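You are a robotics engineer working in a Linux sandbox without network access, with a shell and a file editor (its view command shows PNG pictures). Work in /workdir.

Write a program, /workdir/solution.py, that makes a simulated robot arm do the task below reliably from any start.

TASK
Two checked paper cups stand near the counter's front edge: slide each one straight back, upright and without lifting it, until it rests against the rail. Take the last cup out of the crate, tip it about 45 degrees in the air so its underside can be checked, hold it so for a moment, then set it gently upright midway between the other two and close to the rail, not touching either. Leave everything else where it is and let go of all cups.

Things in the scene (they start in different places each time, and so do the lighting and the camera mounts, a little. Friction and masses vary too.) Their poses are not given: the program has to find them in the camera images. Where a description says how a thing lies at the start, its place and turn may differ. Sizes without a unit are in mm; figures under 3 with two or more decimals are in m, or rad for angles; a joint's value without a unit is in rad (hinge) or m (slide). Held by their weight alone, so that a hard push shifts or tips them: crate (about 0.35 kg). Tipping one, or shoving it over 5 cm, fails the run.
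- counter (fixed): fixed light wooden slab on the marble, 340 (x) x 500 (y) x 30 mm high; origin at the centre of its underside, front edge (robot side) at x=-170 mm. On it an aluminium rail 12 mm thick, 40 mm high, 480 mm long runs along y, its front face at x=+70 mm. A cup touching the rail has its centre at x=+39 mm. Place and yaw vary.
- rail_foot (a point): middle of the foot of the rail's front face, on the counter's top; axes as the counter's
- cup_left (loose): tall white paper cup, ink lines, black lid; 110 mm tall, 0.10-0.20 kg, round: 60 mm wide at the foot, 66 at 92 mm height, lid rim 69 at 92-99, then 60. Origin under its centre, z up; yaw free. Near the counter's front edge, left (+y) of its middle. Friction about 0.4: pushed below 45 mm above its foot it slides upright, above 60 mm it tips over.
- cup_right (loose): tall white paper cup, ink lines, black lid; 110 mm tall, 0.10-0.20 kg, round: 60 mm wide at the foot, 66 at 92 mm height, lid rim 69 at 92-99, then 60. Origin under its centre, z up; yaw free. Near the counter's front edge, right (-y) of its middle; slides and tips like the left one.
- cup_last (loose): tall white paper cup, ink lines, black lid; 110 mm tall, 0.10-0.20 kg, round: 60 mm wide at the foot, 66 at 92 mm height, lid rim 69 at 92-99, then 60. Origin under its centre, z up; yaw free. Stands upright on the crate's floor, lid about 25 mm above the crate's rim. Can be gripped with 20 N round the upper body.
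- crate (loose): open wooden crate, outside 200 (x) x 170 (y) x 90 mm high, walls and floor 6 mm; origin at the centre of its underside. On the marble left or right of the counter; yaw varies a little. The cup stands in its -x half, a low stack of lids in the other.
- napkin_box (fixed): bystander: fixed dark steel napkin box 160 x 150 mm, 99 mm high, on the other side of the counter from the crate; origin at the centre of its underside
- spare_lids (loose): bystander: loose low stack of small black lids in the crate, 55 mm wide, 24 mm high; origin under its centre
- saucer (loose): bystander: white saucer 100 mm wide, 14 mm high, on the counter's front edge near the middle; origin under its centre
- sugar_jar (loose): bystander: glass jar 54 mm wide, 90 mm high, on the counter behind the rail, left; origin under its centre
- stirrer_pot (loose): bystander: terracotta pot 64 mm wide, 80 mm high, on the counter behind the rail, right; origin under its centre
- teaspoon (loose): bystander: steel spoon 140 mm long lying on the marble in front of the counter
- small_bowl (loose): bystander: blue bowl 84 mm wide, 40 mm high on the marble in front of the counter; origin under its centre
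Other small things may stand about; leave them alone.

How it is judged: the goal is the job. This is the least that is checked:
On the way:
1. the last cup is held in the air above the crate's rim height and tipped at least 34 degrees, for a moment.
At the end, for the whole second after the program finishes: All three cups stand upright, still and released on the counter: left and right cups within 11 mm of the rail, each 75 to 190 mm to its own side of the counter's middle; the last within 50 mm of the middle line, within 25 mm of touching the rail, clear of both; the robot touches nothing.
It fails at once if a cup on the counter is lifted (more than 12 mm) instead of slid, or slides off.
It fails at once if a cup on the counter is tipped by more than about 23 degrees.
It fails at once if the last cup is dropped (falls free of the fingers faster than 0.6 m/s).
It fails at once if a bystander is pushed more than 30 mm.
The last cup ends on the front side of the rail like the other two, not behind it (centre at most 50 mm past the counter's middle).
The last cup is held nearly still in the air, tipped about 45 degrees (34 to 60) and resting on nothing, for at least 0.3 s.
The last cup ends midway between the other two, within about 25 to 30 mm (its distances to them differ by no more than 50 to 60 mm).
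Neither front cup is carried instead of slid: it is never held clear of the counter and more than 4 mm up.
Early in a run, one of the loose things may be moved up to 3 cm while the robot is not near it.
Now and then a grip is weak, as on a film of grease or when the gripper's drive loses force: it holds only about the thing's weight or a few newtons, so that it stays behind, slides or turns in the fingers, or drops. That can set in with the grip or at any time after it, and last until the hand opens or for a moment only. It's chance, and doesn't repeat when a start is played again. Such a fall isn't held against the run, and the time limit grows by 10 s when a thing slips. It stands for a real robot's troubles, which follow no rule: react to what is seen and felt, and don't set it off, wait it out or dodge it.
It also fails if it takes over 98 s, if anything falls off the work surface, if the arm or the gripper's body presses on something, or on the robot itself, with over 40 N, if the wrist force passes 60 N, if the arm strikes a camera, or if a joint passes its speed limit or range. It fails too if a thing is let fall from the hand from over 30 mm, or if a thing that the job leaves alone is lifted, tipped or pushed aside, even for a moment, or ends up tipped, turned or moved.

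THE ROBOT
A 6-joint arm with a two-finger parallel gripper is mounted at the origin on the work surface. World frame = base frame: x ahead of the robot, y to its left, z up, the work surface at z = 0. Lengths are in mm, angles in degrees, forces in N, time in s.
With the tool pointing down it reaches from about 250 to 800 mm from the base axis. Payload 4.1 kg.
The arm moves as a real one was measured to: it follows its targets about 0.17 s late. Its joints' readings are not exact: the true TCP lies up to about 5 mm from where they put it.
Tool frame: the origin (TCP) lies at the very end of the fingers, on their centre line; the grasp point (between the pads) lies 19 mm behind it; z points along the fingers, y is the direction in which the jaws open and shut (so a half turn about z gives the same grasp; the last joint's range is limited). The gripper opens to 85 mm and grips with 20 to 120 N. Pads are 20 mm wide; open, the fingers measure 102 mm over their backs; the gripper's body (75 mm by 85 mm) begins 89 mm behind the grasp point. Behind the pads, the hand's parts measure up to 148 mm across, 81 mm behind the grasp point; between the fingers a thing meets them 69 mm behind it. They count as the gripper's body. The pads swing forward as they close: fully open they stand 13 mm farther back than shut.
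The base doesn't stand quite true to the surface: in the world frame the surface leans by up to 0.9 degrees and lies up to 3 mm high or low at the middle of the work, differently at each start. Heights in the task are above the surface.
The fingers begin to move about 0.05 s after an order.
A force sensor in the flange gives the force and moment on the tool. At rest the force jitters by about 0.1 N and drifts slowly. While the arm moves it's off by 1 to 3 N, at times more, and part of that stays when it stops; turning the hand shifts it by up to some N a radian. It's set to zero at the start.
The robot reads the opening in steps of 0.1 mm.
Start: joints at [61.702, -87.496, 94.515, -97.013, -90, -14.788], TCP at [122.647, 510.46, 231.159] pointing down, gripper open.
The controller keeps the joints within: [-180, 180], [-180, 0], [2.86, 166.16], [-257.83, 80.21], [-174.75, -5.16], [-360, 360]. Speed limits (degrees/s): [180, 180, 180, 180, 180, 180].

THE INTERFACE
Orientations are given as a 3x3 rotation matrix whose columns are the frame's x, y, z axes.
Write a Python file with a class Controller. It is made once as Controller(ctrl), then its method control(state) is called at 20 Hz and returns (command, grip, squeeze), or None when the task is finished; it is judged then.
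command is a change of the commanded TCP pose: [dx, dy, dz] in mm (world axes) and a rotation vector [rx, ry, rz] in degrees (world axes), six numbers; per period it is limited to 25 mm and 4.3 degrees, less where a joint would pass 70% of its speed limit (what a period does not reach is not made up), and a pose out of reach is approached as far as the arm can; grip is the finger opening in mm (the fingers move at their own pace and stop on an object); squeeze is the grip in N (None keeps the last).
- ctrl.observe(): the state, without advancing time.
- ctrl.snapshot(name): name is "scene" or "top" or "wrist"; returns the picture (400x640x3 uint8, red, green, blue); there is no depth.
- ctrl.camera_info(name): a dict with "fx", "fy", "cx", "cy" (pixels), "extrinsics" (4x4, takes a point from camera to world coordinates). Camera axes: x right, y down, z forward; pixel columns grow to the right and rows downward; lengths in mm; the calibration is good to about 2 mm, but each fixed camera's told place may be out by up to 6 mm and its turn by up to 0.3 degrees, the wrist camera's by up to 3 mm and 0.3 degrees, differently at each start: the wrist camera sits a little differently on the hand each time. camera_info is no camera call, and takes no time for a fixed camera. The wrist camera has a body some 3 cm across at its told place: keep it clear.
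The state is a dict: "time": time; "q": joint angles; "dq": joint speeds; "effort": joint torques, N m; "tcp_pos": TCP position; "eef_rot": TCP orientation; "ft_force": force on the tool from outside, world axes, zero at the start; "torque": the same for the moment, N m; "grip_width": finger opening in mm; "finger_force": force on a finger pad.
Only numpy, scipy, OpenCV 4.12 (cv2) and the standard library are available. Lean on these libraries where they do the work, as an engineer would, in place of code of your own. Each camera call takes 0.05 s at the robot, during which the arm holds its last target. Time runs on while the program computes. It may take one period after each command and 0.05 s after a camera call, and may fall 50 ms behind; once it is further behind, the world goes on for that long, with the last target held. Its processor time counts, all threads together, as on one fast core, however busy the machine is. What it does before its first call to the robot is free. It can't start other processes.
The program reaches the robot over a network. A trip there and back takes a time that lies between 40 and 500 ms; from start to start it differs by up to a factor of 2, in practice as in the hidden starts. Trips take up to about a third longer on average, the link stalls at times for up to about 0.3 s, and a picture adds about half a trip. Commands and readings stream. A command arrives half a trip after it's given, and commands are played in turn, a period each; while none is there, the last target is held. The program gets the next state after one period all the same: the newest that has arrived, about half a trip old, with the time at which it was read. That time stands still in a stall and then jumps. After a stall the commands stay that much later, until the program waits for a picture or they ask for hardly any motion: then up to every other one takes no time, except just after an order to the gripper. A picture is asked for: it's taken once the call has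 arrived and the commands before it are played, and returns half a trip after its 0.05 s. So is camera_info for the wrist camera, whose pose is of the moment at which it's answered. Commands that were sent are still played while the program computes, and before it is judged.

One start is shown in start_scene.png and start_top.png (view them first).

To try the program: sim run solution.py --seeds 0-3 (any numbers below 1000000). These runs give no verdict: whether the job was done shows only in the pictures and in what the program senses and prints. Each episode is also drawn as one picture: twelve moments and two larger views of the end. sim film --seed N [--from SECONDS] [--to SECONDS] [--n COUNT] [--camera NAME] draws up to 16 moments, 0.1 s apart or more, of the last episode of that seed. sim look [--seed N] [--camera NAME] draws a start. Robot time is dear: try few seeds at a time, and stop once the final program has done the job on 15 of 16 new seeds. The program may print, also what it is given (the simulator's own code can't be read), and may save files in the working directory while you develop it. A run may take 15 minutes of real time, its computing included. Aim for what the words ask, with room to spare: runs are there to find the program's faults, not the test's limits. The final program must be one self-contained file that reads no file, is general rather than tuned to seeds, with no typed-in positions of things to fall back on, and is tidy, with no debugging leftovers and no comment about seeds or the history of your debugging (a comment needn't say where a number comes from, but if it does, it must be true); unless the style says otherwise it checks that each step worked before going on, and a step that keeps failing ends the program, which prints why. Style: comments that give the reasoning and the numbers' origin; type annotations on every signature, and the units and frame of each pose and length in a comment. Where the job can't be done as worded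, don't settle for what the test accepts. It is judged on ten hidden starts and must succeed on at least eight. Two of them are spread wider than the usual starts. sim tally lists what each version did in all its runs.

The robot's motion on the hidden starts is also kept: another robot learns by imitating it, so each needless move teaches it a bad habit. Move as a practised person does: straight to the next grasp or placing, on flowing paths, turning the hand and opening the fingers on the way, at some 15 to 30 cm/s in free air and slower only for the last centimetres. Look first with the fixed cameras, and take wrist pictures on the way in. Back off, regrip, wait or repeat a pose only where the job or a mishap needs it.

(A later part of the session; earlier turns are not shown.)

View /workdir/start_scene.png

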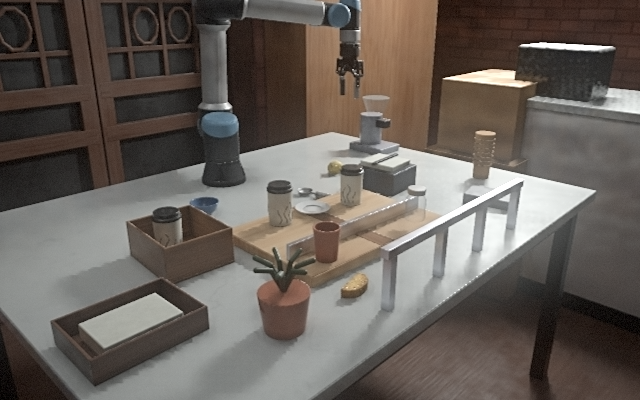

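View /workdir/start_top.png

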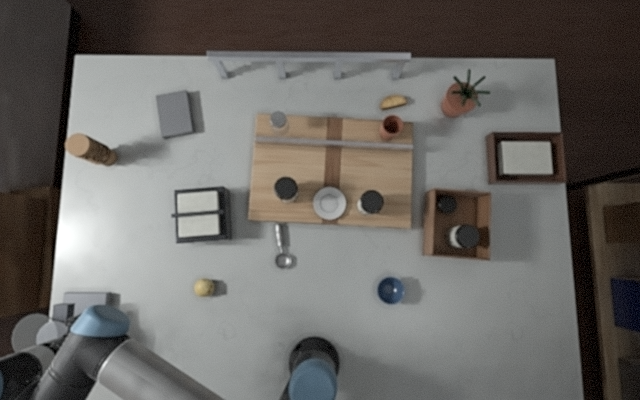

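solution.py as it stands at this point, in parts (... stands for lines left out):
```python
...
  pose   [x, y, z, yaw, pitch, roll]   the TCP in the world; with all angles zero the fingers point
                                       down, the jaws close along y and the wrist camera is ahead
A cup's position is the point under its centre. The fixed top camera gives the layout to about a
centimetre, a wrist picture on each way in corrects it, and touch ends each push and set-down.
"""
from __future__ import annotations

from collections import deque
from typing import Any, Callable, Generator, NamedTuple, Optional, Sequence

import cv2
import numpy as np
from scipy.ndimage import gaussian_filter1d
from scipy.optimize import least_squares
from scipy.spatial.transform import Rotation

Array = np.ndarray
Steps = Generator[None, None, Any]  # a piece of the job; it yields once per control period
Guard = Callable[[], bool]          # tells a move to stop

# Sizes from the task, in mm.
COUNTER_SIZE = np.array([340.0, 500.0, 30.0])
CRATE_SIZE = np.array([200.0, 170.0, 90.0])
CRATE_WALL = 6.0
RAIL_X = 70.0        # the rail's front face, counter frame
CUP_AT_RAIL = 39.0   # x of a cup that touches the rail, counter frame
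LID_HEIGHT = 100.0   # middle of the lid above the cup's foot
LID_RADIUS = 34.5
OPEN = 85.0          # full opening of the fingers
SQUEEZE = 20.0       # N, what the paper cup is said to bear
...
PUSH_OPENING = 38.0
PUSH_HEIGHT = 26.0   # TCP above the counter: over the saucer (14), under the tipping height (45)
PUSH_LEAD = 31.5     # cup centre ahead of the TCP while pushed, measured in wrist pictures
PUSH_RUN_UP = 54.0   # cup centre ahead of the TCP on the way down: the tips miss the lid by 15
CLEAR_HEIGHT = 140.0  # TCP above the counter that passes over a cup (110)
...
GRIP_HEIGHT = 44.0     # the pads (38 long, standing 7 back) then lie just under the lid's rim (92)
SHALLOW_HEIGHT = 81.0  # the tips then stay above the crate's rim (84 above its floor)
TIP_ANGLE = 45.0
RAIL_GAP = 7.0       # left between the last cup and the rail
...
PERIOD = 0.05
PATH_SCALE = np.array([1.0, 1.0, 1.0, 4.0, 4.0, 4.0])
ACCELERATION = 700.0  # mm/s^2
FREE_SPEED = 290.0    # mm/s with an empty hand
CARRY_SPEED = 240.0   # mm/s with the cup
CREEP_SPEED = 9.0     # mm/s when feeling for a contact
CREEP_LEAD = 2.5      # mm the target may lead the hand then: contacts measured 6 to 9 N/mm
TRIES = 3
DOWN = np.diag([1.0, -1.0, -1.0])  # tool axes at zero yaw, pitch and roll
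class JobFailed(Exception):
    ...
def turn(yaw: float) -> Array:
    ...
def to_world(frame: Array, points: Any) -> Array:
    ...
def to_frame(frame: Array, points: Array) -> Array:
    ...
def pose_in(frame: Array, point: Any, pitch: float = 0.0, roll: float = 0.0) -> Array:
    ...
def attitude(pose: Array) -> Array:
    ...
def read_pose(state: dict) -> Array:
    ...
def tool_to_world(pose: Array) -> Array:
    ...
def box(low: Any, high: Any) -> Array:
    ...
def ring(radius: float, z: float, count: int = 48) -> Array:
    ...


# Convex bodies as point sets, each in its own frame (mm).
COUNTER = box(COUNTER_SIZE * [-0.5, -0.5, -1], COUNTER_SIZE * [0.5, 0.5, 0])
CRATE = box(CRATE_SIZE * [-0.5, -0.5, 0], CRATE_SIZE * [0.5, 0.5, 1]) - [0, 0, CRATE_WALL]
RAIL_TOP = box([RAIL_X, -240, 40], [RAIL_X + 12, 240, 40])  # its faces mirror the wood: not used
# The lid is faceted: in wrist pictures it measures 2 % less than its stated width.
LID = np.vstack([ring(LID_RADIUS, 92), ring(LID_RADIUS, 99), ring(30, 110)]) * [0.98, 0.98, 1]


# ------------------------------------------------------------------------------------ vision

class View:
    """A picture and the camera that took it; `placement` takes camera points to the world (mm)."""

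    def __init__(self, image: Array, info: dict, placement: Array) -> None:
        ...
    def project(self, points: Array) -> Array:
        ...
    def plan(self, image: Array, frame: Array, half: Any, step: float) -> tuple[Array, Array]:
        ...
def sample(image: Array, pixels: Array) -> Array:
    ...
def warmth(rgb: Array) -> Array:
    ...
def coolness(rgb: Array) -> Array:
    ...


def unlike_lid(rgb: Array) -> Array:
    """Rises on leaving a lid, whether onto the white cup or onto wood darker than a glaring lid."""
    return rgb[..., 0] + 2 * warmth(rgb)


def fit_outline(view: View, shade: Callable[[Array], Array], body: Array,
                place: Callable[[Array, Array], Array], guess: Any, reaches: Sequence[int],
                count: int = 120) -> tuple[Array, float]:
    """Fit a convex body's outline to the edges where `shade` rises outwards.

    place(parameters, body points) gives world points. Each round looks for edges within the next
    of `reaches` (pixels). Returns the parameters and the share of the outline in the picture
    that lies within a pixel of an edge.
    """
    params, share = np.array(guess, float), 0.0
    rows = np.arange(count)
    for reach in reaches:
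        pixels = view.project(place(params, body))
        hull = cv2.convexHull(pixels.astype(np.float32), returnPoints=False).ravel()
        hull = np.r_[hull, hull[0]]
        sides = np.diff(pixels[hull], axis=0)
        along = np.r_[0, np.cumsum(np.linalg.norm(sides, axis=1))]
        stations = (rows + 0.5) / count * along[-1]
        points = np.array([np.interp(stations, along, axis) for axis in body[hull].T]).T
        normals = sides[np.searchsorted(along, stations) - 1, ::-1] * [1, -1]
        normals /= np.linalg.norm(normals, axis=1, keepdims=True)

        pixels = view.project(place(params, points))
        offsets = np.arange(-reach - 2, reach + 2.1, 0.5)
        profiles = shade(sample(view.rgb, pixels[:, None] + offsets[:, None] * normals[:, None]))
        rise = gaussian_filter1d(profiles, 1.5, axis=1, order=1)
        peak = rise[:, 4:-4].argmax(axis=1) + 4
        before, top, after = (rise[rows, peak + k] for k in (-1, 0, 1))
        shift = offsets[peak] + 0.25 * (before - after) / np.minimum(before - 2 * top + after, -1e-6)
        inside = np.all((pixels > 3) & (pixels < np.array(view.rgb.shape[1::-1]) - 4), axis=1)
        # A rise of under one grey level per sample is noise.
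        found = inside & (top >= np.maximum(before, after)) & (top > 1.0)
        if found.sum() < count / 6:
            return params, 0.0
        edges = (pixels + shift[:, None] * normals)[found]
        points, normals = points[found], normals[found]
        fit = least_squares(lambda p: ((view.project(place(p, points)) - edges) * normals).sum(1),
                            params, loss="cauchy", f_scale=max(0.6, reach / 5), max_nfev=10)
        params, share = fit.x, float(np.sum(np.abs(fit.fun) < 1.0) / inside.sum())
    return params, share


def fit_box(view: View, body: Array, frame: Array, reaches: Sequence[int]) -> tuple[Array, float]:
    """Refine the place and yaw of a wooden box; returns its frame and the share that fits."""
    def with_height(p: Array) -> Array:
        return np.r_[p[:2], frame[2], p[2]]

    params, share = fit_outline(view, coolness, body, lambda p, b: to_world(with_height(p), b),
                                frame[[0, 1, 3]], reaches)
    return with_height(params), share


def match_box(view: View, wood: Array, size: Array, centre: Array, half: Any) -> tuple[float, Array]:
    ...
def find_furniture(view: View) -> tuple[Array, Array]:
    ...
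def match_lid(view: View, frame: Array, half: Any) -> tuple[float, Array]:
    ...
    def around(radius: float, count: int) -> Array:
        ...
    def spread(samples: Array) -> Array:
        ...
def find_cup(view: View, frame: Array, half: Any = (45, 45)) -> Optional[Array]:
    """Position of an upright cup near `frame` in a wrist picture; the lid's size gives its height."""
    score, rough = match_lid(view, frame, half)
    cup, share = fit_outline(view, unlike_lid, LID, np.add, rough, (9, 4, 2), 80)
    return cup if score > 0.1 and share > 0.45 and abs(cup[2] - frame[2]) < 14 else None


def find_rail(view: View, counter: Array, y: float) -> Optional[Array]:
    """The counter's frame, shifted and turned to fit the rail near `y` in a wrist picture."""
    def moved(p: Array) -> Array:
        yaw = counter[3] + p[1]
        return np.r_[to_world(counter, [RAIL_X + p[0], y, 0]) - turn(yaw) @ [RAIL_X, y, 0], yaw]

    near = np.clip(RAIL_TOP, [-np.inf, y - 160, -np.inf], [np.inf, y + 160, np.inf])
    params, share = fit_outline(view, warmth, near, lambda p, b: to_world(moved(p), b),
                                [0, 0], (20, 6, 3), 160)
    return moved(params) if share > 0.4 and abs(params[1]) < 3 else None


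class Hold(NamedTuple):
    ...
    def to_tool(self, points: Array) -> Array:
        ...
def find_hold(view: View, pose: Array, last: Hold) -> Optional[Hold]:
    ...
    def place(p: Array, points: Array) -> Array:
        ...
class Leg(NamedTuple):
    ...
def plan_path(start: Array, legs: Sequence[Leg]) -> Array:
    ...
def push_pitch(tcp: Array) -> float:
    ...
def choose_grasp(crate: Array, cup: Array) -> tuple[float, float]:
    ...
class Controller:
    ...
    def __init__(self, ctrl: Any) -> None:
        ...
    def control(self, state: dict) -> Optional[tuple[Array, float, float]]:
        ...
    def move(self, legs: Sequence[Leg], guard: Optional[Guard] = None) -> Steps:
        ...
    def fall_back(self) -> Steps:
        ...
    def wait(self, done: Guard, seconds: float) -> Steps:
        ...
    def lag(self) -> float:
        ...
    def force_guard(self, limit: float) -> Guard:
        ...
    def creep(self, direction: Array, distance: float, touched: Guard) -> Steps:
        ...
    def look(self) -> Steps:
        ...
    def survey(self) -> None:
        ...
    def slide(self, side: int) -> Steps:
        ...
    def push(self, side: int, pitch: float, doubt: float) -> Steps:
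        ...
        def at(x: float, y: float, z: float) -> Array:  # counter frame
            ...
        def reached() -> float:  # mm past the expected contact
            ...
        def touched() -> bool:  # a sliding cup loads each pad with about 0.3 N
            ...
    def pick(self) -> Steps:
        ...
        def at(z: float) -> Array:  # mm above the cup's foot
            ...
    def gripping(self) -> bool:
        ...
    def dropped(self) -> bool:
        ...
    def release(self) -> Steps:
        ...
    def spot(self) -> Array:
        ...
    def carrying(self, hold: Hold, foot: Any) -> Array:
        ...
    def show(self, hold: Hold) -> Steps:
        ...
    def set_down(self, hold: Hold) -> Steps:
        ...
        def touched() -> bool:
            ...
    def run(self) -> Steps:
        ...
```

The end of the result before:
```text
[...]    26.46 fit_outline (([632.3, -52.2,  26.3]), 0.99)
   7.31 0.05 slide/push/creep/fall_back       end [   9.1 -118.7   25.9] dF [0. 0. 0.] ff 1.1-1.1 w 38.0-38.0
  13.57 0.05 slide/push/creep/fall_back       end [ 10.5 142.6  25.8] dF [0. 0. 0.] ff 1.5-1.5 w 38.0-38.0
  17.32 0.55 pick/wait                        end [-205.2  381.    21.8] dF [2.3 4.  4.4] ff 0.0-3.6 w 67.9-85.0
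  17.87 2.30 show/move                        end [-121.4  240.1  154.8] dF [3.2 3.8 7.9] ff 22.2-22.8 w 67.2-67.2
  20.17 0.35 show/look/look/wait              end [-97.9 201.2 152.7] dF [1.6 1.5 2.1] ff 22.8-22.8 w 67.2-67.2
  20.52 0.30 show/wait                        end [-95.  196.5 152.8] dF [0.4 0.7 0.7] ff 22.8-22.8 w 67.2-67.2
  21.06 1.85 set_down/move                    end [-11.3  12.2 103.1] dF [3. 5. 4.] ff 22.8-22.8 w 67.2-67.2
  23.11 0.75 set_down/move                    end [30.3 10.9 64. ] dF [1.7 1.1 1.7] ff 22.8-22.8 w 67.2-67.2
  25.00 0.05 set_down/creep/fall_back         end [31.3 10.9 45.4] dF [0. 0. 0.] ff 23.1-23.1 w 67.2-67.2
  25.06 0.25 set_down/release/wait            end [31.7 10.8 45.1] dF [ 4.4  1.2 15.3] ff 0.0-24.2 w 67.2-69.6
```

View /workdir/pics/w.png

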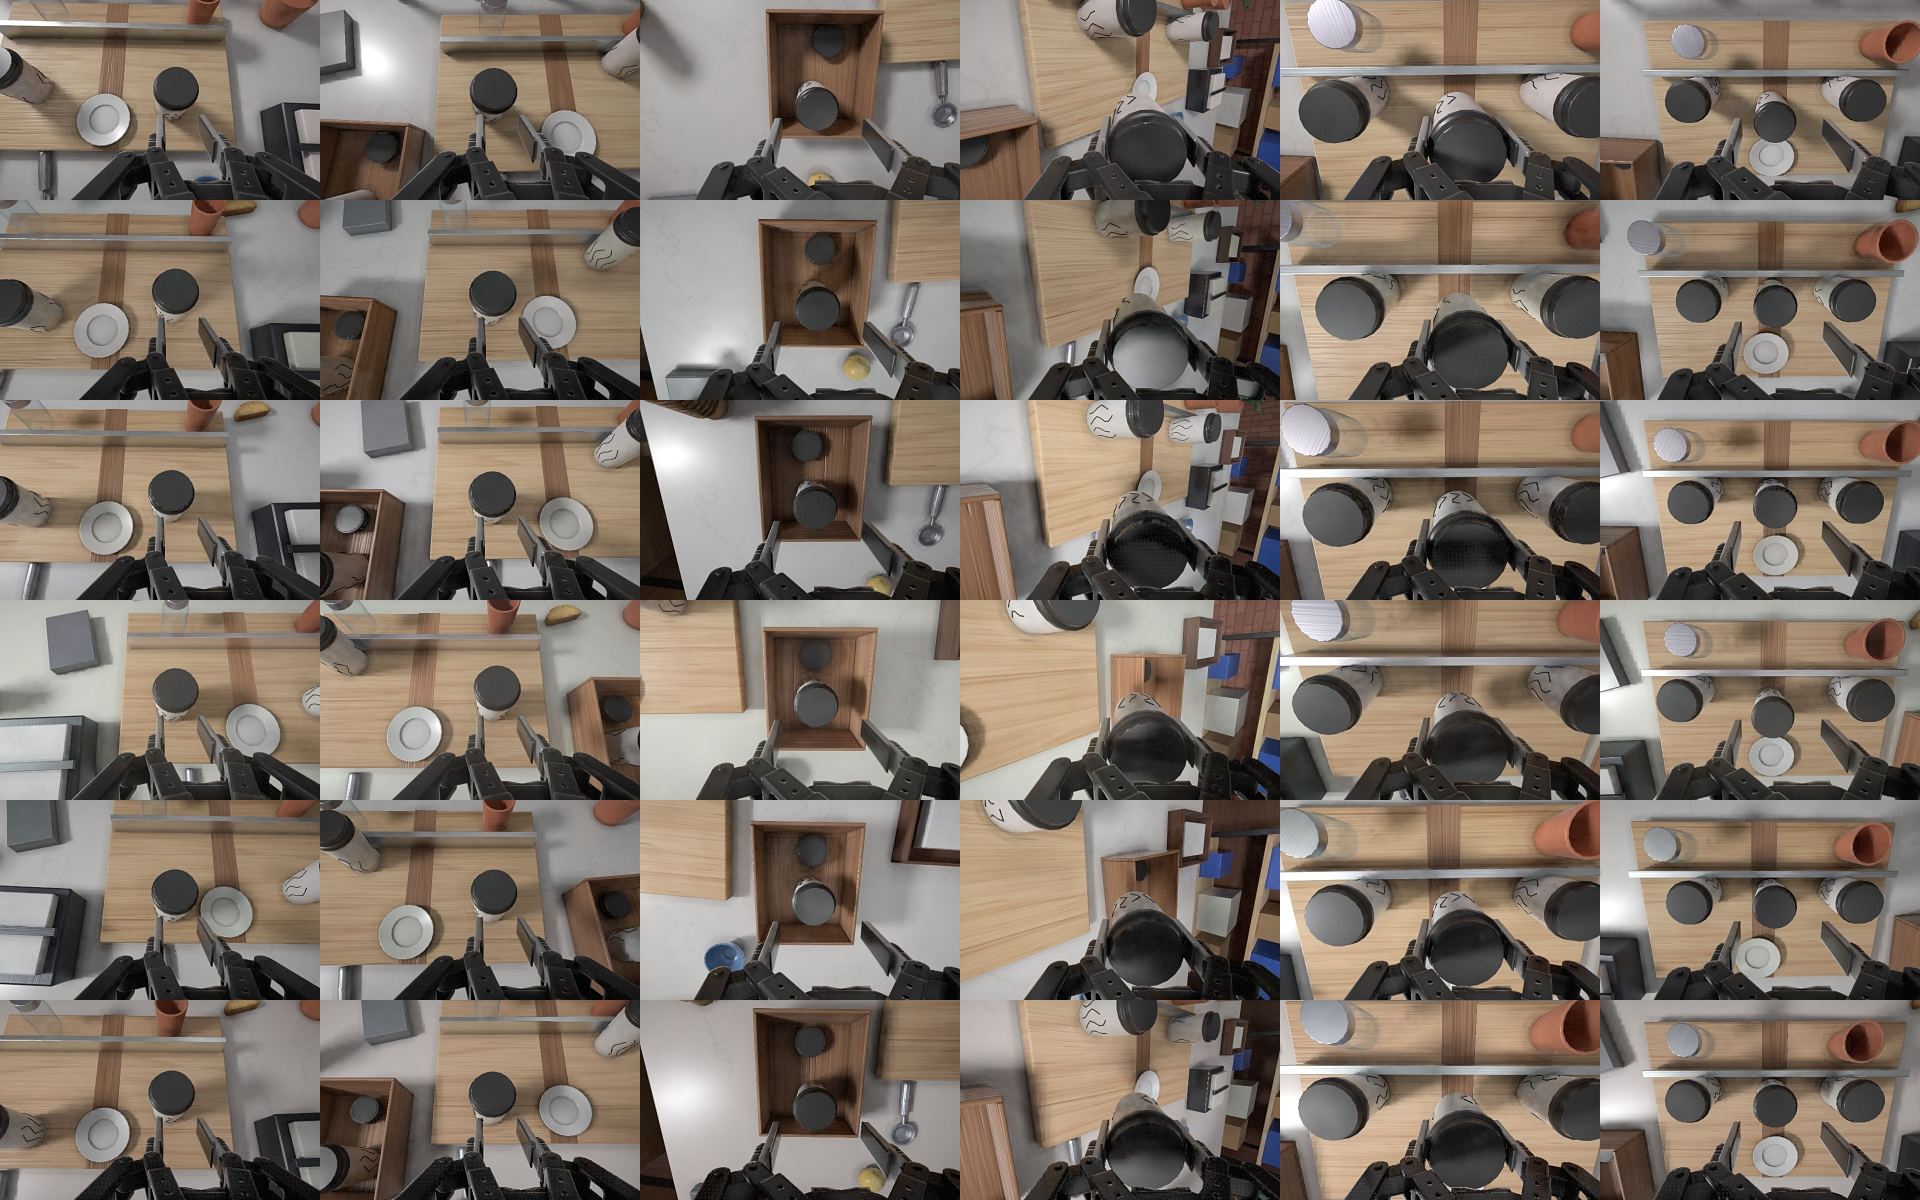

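```bash
cd /workdir; cat > dev/h.py <<'E'
import pickle,glob,sys,numpy as np,cv2
ims=[]
for f in sorted(glob.glob('runs/*.pkl')):
    log,pics,ev=pickle.load(open(f,'rb'))
    for p in pics[4:6]: ims.append(cv2.resize((255*(p[1][150:400,250:500,::-1]/255.)**.7).astype('u1'),None,fx=1.9,fy=1.9,interpolation=cv2.INTER_CUBIC))
cv2.imwrite('pics/w.png',np.vstack([np.hstack(ims[i:i+4]) for i in range(0,16,4)]))
E
python3 dev/h.py
```

View /workdir/pics/w.png

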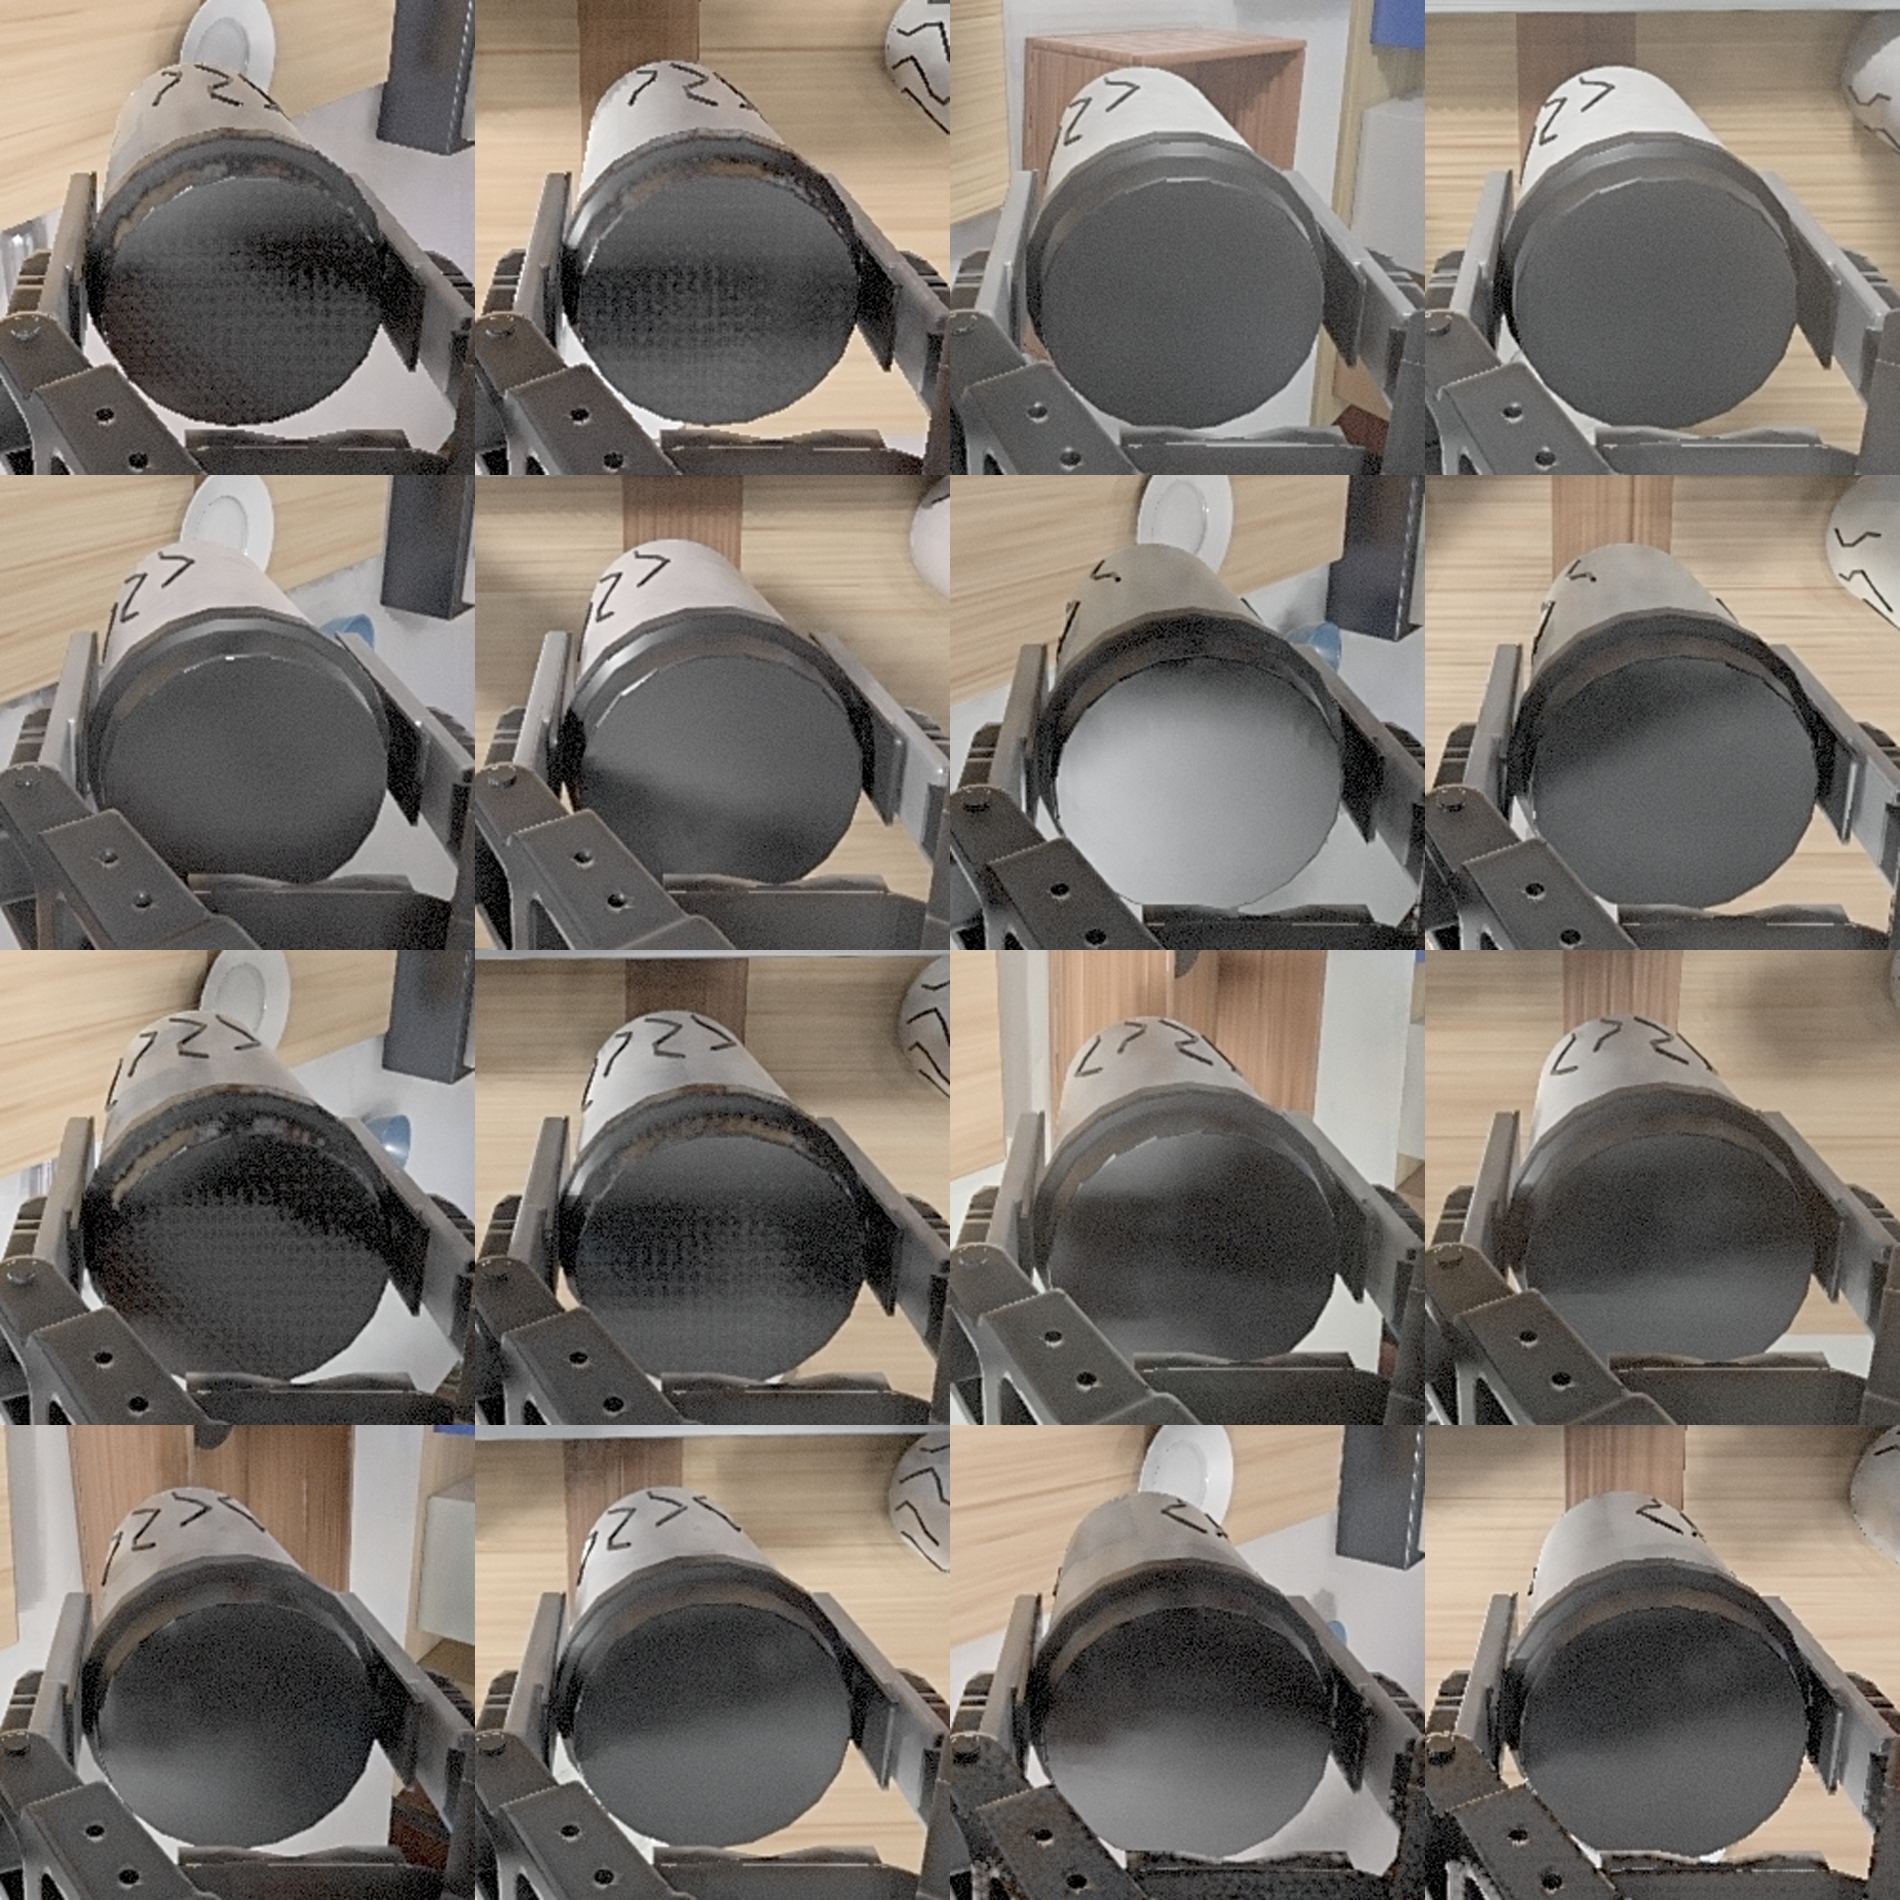

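```bash
cd /workdir; python3 - <<'E'
s=open('solution.py').read()
a=s.index('def fit_outline(');b=s.index('def fit_box(')
s=s[:a]+'''def find_edges(view: View, shade: Shade, body: Array, place: Callable[[Array], Array],
               reach: int) -> tuple[Array, Array, Array, int]:
    """Look across a convex body's expected outline, `reach` pixels each way, for `shade` rising
    outwards.

    Returns the outline's points (body frame) at which an edge was found, the outward normals and
    the edges there (pixels), and how many points of the outline lie in the picture.
    """
    pixels = view.project(place(body))
    hull = cv2.convexHull(pixels.astype(np.float32), returnPoints=False).ravel()
    hull = np.r_[hull, hull[0]]
    sides = np.diff(pixels[hull], axis=0)
    along = np.r_[0, np.cumsum(np.linalg.norm(sides, axis=1))]
    rows = np.arange(OUTLINE_POINTS)
    stations = (rows + 0.5) / OUTLINE_POINTS * along[-1]
    points = np.array([np.interp(stations, along, axis) for axis in body[hull].T]).T
    normals = sides[np.searchsorted(along, stations) - 1, ::-1] * [1, -1]
    normals /= np.linalg.norm(normals, axis=1, keepdims=True)

    pixels = view.project(place(points))
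    offsets = np.arange(-reach - 2, reach + 2.1, 0.5)
    profiles = shade(sample(view.rgb, pixels[:, None] + offsets[:, None] * normals[:, None]))
    rise = gaussian_filter1d(profiles, 1.5, axis=1, order=1)
    peak = rise[:, 4:-4].argmax(axis=1) + 4
    before, top, after = (rise[rows, peak + k] for k in (-1, 0, 1))
    shift = offsets[peak] + 0.25 * (before - after) / np.minimum(before - 2 * top + after, -1e-6)
    inside = np.all((pixels > 3) & (pixels < np.array(view.rgb.shape[1::-1]) - 4), axis=1)
    # Where the outline is hidden only noise and weak, stray edges turn up.
    found = inside & (top >= np.maximum(before, after)) & (top > max(1.0, 0.25 * np.percentile(top, 85)))
    edges = pixels + shift[:, None] * normals
    return points[found], normals[found], edges[found], int(inside.sum())


def fit_outline(view: View, parts: Sequence[tuple[Shade, Array]], place: Callable[[Array, Array], Array],
                guess: Any, reaches: Sequence[int]) -> tuple[Array, float]:
    """Fit the outlines of a thing's convex parts to the picture, one round for each of `reaches`.

    place(parameters, body points) gives world points. Returns the parameters and the share of
    the outline in the picture that lies within a pixel of an edge.
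    """
    params, share = np.array(guess, float), 0.0
    for reach in reaches:
        *found, counts = zip(*(find_edges(view, shade, body, partial(place, params), reach)
                               for shade, body in parts))
        points, normals, edges = map(np.vstack, found)
        if len(points) < OUTLINE_POINTS / 6:
            return params, 0.0
        fit = least_squares(lambda p: ((view.project(place(p, points)) - edges) * normals).sum(axis=1),
                            params, loss="cauchy", f_scale=max(0.6, reach / 5), max_nfev=10)
        params, share = fit.x, float(np.sum(np.abs(fit.fun) < 1.0) / sum(counts))
    return params, share


'''+s[b:]
s=s.replace('from collections import deque\n','from collections import deque\nfrom functools import partial\n')
s=s.replace('Guard = Callable[[], bool]          # tells a move to stop\n','Guard = Callable[[], bool]          # tells a move to stop\nShade = Callable[[Array], Array]    # turns colours into the one value in which an edge shows\n')
s=s.replace('TRIES = 3\n','\nOUTLINE_POINTS = 120\nTRIES = 3\n')
s=s.replace('fit_outline(view, coolness, body, lambda','fit_outline(view, [(coolness, body)], lambda')
s=s.replace('fit_outline(view, unlike_lid, LID, np.add, rough, (9, 4, 2), 80)','fit_outline(view, [(unlike_lid, LID)], np.add, rough, (9, 4, 2))')
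s=s.replace('fit_outline(view, warmth, near, lambda','fit_outline(view, [(warmth, near)], lambda').replace('(20, 6, 3), 160)','(20, 6, 3))')
s=s.replace('* [0.98, 0.98, 1]\n','* [0.98, 0.98, 1]\nCUP = np.vstack([ring(30, 0), ring(33, 92)])  # the paper body\n')
open('solution.py','w').write(s)
E
cat > dev/h.py <<'E'
import pickle,glob,sys,numpy as np,cv2,time
sys.path.insert(0,'.');from solution import *
np.set_printoptions(precision=1,suppress=True,linewidth=200)
for f in sorted(glob.glob('runs/*.pkl')):
    log,pics,ev=pickle.load(open(f,'rb'))
    l=[l for l in log if l[3]=='set_down/creep/fall_back'][0]
    print('contact tcp h',round(l[0]['tcp_pos'][2]-l[4][2],1))
    for p in pics[4:6]:
        i=p[3];v=View(p[1],i,i['extrinsics']);pose=i['pose'];ax=attitude(pose)
        pl=lambda p,b:Hold(p[:3],p[3]).to_tool(b)@ax.T+pose[:3]
        o=[]
        for g in ([0,0,-55,0],[8,0,-45,12],[-6,0,-50,-12]):
            t=time.time();q,s=fit_outline(v,[(unlike_lid,LID),(warmth,CUP)],pl,g,(8,4,2));o.append(f'{q} {s:.2f}')
        q,s=fit_outline(v,[(unlike_lid,LID),(warmth,CUP)],lambda p,b:pl(np.r_[p,0],b),[0,0,-55],(8,4,2))
        print('   ',*o,'| fixed',q,round(s,2),round(time.time()-t,3))
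E
python3 dev/h.py
```

```text
contact tcp h 50.2
    [  0.8   0.4 -52.4  -0.1] 0.44 [  6.5  -0.7 -50.1   4.5] 0.21 [ -1.1   0.7 -50.9  -1.8] 0.40 | fixed [  0.8   0.4 -52.4] 0.44 0.034
    [  0.7   0.5 -52.2   0.1] 0.55 [  7.5  -0.2 -53.4   4.1] 0.23 [  0.7   0.5 -52.2   0. ] 0.55 | fixed [  0.7   0.5 -52.2] 0.55 0.032
contact tcp h 47.0
    [  0.1  -2.  -52.8   0.9] 0.54 [  8.2  -2.8 -47.9   6.4] 0.20 [  0.2  -2.  -52.9   0.6] 0.43 | fixed [  0.1  -2.  -52.9] 0.43 0.035
    [  0.2  -2.  -52.8   0.9] 0.52 [  8.6  -2.4 -45.8   6.7] 0.17 [  0.2  -2.  -52.8   1. ] 0.53 | fixed [  0.1  -1.9 -52.9] 0.43 0.035
contact tcp h 50.9
    [  0.2   0.5 -53.1   0.4] 0.30 [  7.2  -0.9 -48.9   5.9] 0.17 [ -3.5  -1.8 -54.7 -10. ] 0.13 | fixed [  0.1   0.6 -53. ] 0.28 0.045
    [  0.1   0.5 -53.1   0.4] 0.38 [  8.1  -0.9 -48.8   6. ] 0.18 [ -6.1   1.2 -50.1 -13.2] 0.15 | fixed [ -0.1   0.6 -52.9] 0.33 0.048
contact tcp h 44.6
    [  0.9   1.  -56.1   1.6] 0.39 [  6.9  -0.6 -51.1   7.4] 0.16 [ -0.5   1.1 -56.1  -3.9] 0.30 | fixed [  1.    0.9 -56.4] 0.32 0.035
    [  0.9   1.  -55.8   1.4] 0.50 [  5.3   1.5 -47.3   5.1] 0.20 [  0.9   1.  -55.8   1.4] 0.50 | fixed [  1.    0.9 -56.2] 0.37 0.032
contact tcp h 46.0
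    [ -1.3   0.3 -54.9  -1.6] 0.29 [  6.4  -1.7 -47.1   6.3] 0.17 [ -0.6   0.4 -56.1  -5.4] 0.28 | fixed [  1.3  -0.  -56.9] 0.31 0.033
    [  1.1   0.2 -56.7  -0.3] 0.46 [  7.8   0.4 -50.8   4.4] 0.19 [  1.    0.2 -56.6  -0.3] 0.46 | fixed [  1.2   0.2 -56.7] 0.45 0.03
contact tcp h 47.6
    [  0.8   0.1 -55.7   1. ] 0.45 [  6.1  -0.4 -51.    5. ] 0.21 [  0.8   0.1 -55.7   1. ] 0.44 | fixed [  0.8   0.1 -55.7] 0.35 0.032
    [  0.9   0.2 -55.8   0.5] 0.46 [  6.2   0.5 -51.2   4.3] 0.21 [  0.9   0.2 -55.8   0.5] 0.46 | fixed [  0.8   0.2 -55.7] 0.4 0.034
contact tcp h 50.8
    [  0.   -0.8 -50.9   0.3] 0.46 [  9.3  -1.9 -49.8   9.4] 0.10 [  0.1  -0.8 -51.   -0.1] 0.45 | fixed [  0.   -0.8 -51. ] 0.45 0.034
    [  0.1  -0.7 -50.8   0.3] 0.43 [ 10.3  -1.6 -50.3   6.2] 0.17 [  0.1  -0.7 -51.   -0.1] 0.45 | fixed [  0.1  -0.7 -50.9] 0.45 0.035
contact tcp h 45.4
    [  0.5  -0.9 -55.3   1.2] 0.39 [  7.6  -2.2 -50.8   8.6] 0.12 [ -0.5  -0.8 -56.   -5.4] 0.26 | fixed [  0.7  -1.  -55.6] 0.34 0.035
    [  0.6  -0.8 -55.3   1. ] 0.50 [  7.8   0.1 -49.1   6. ] 0.21 [  0.6  -0.8 -55.3   1. ] 0.50 | fixed [  0.6  -0.8 -55.5] 0.38 0.033
```

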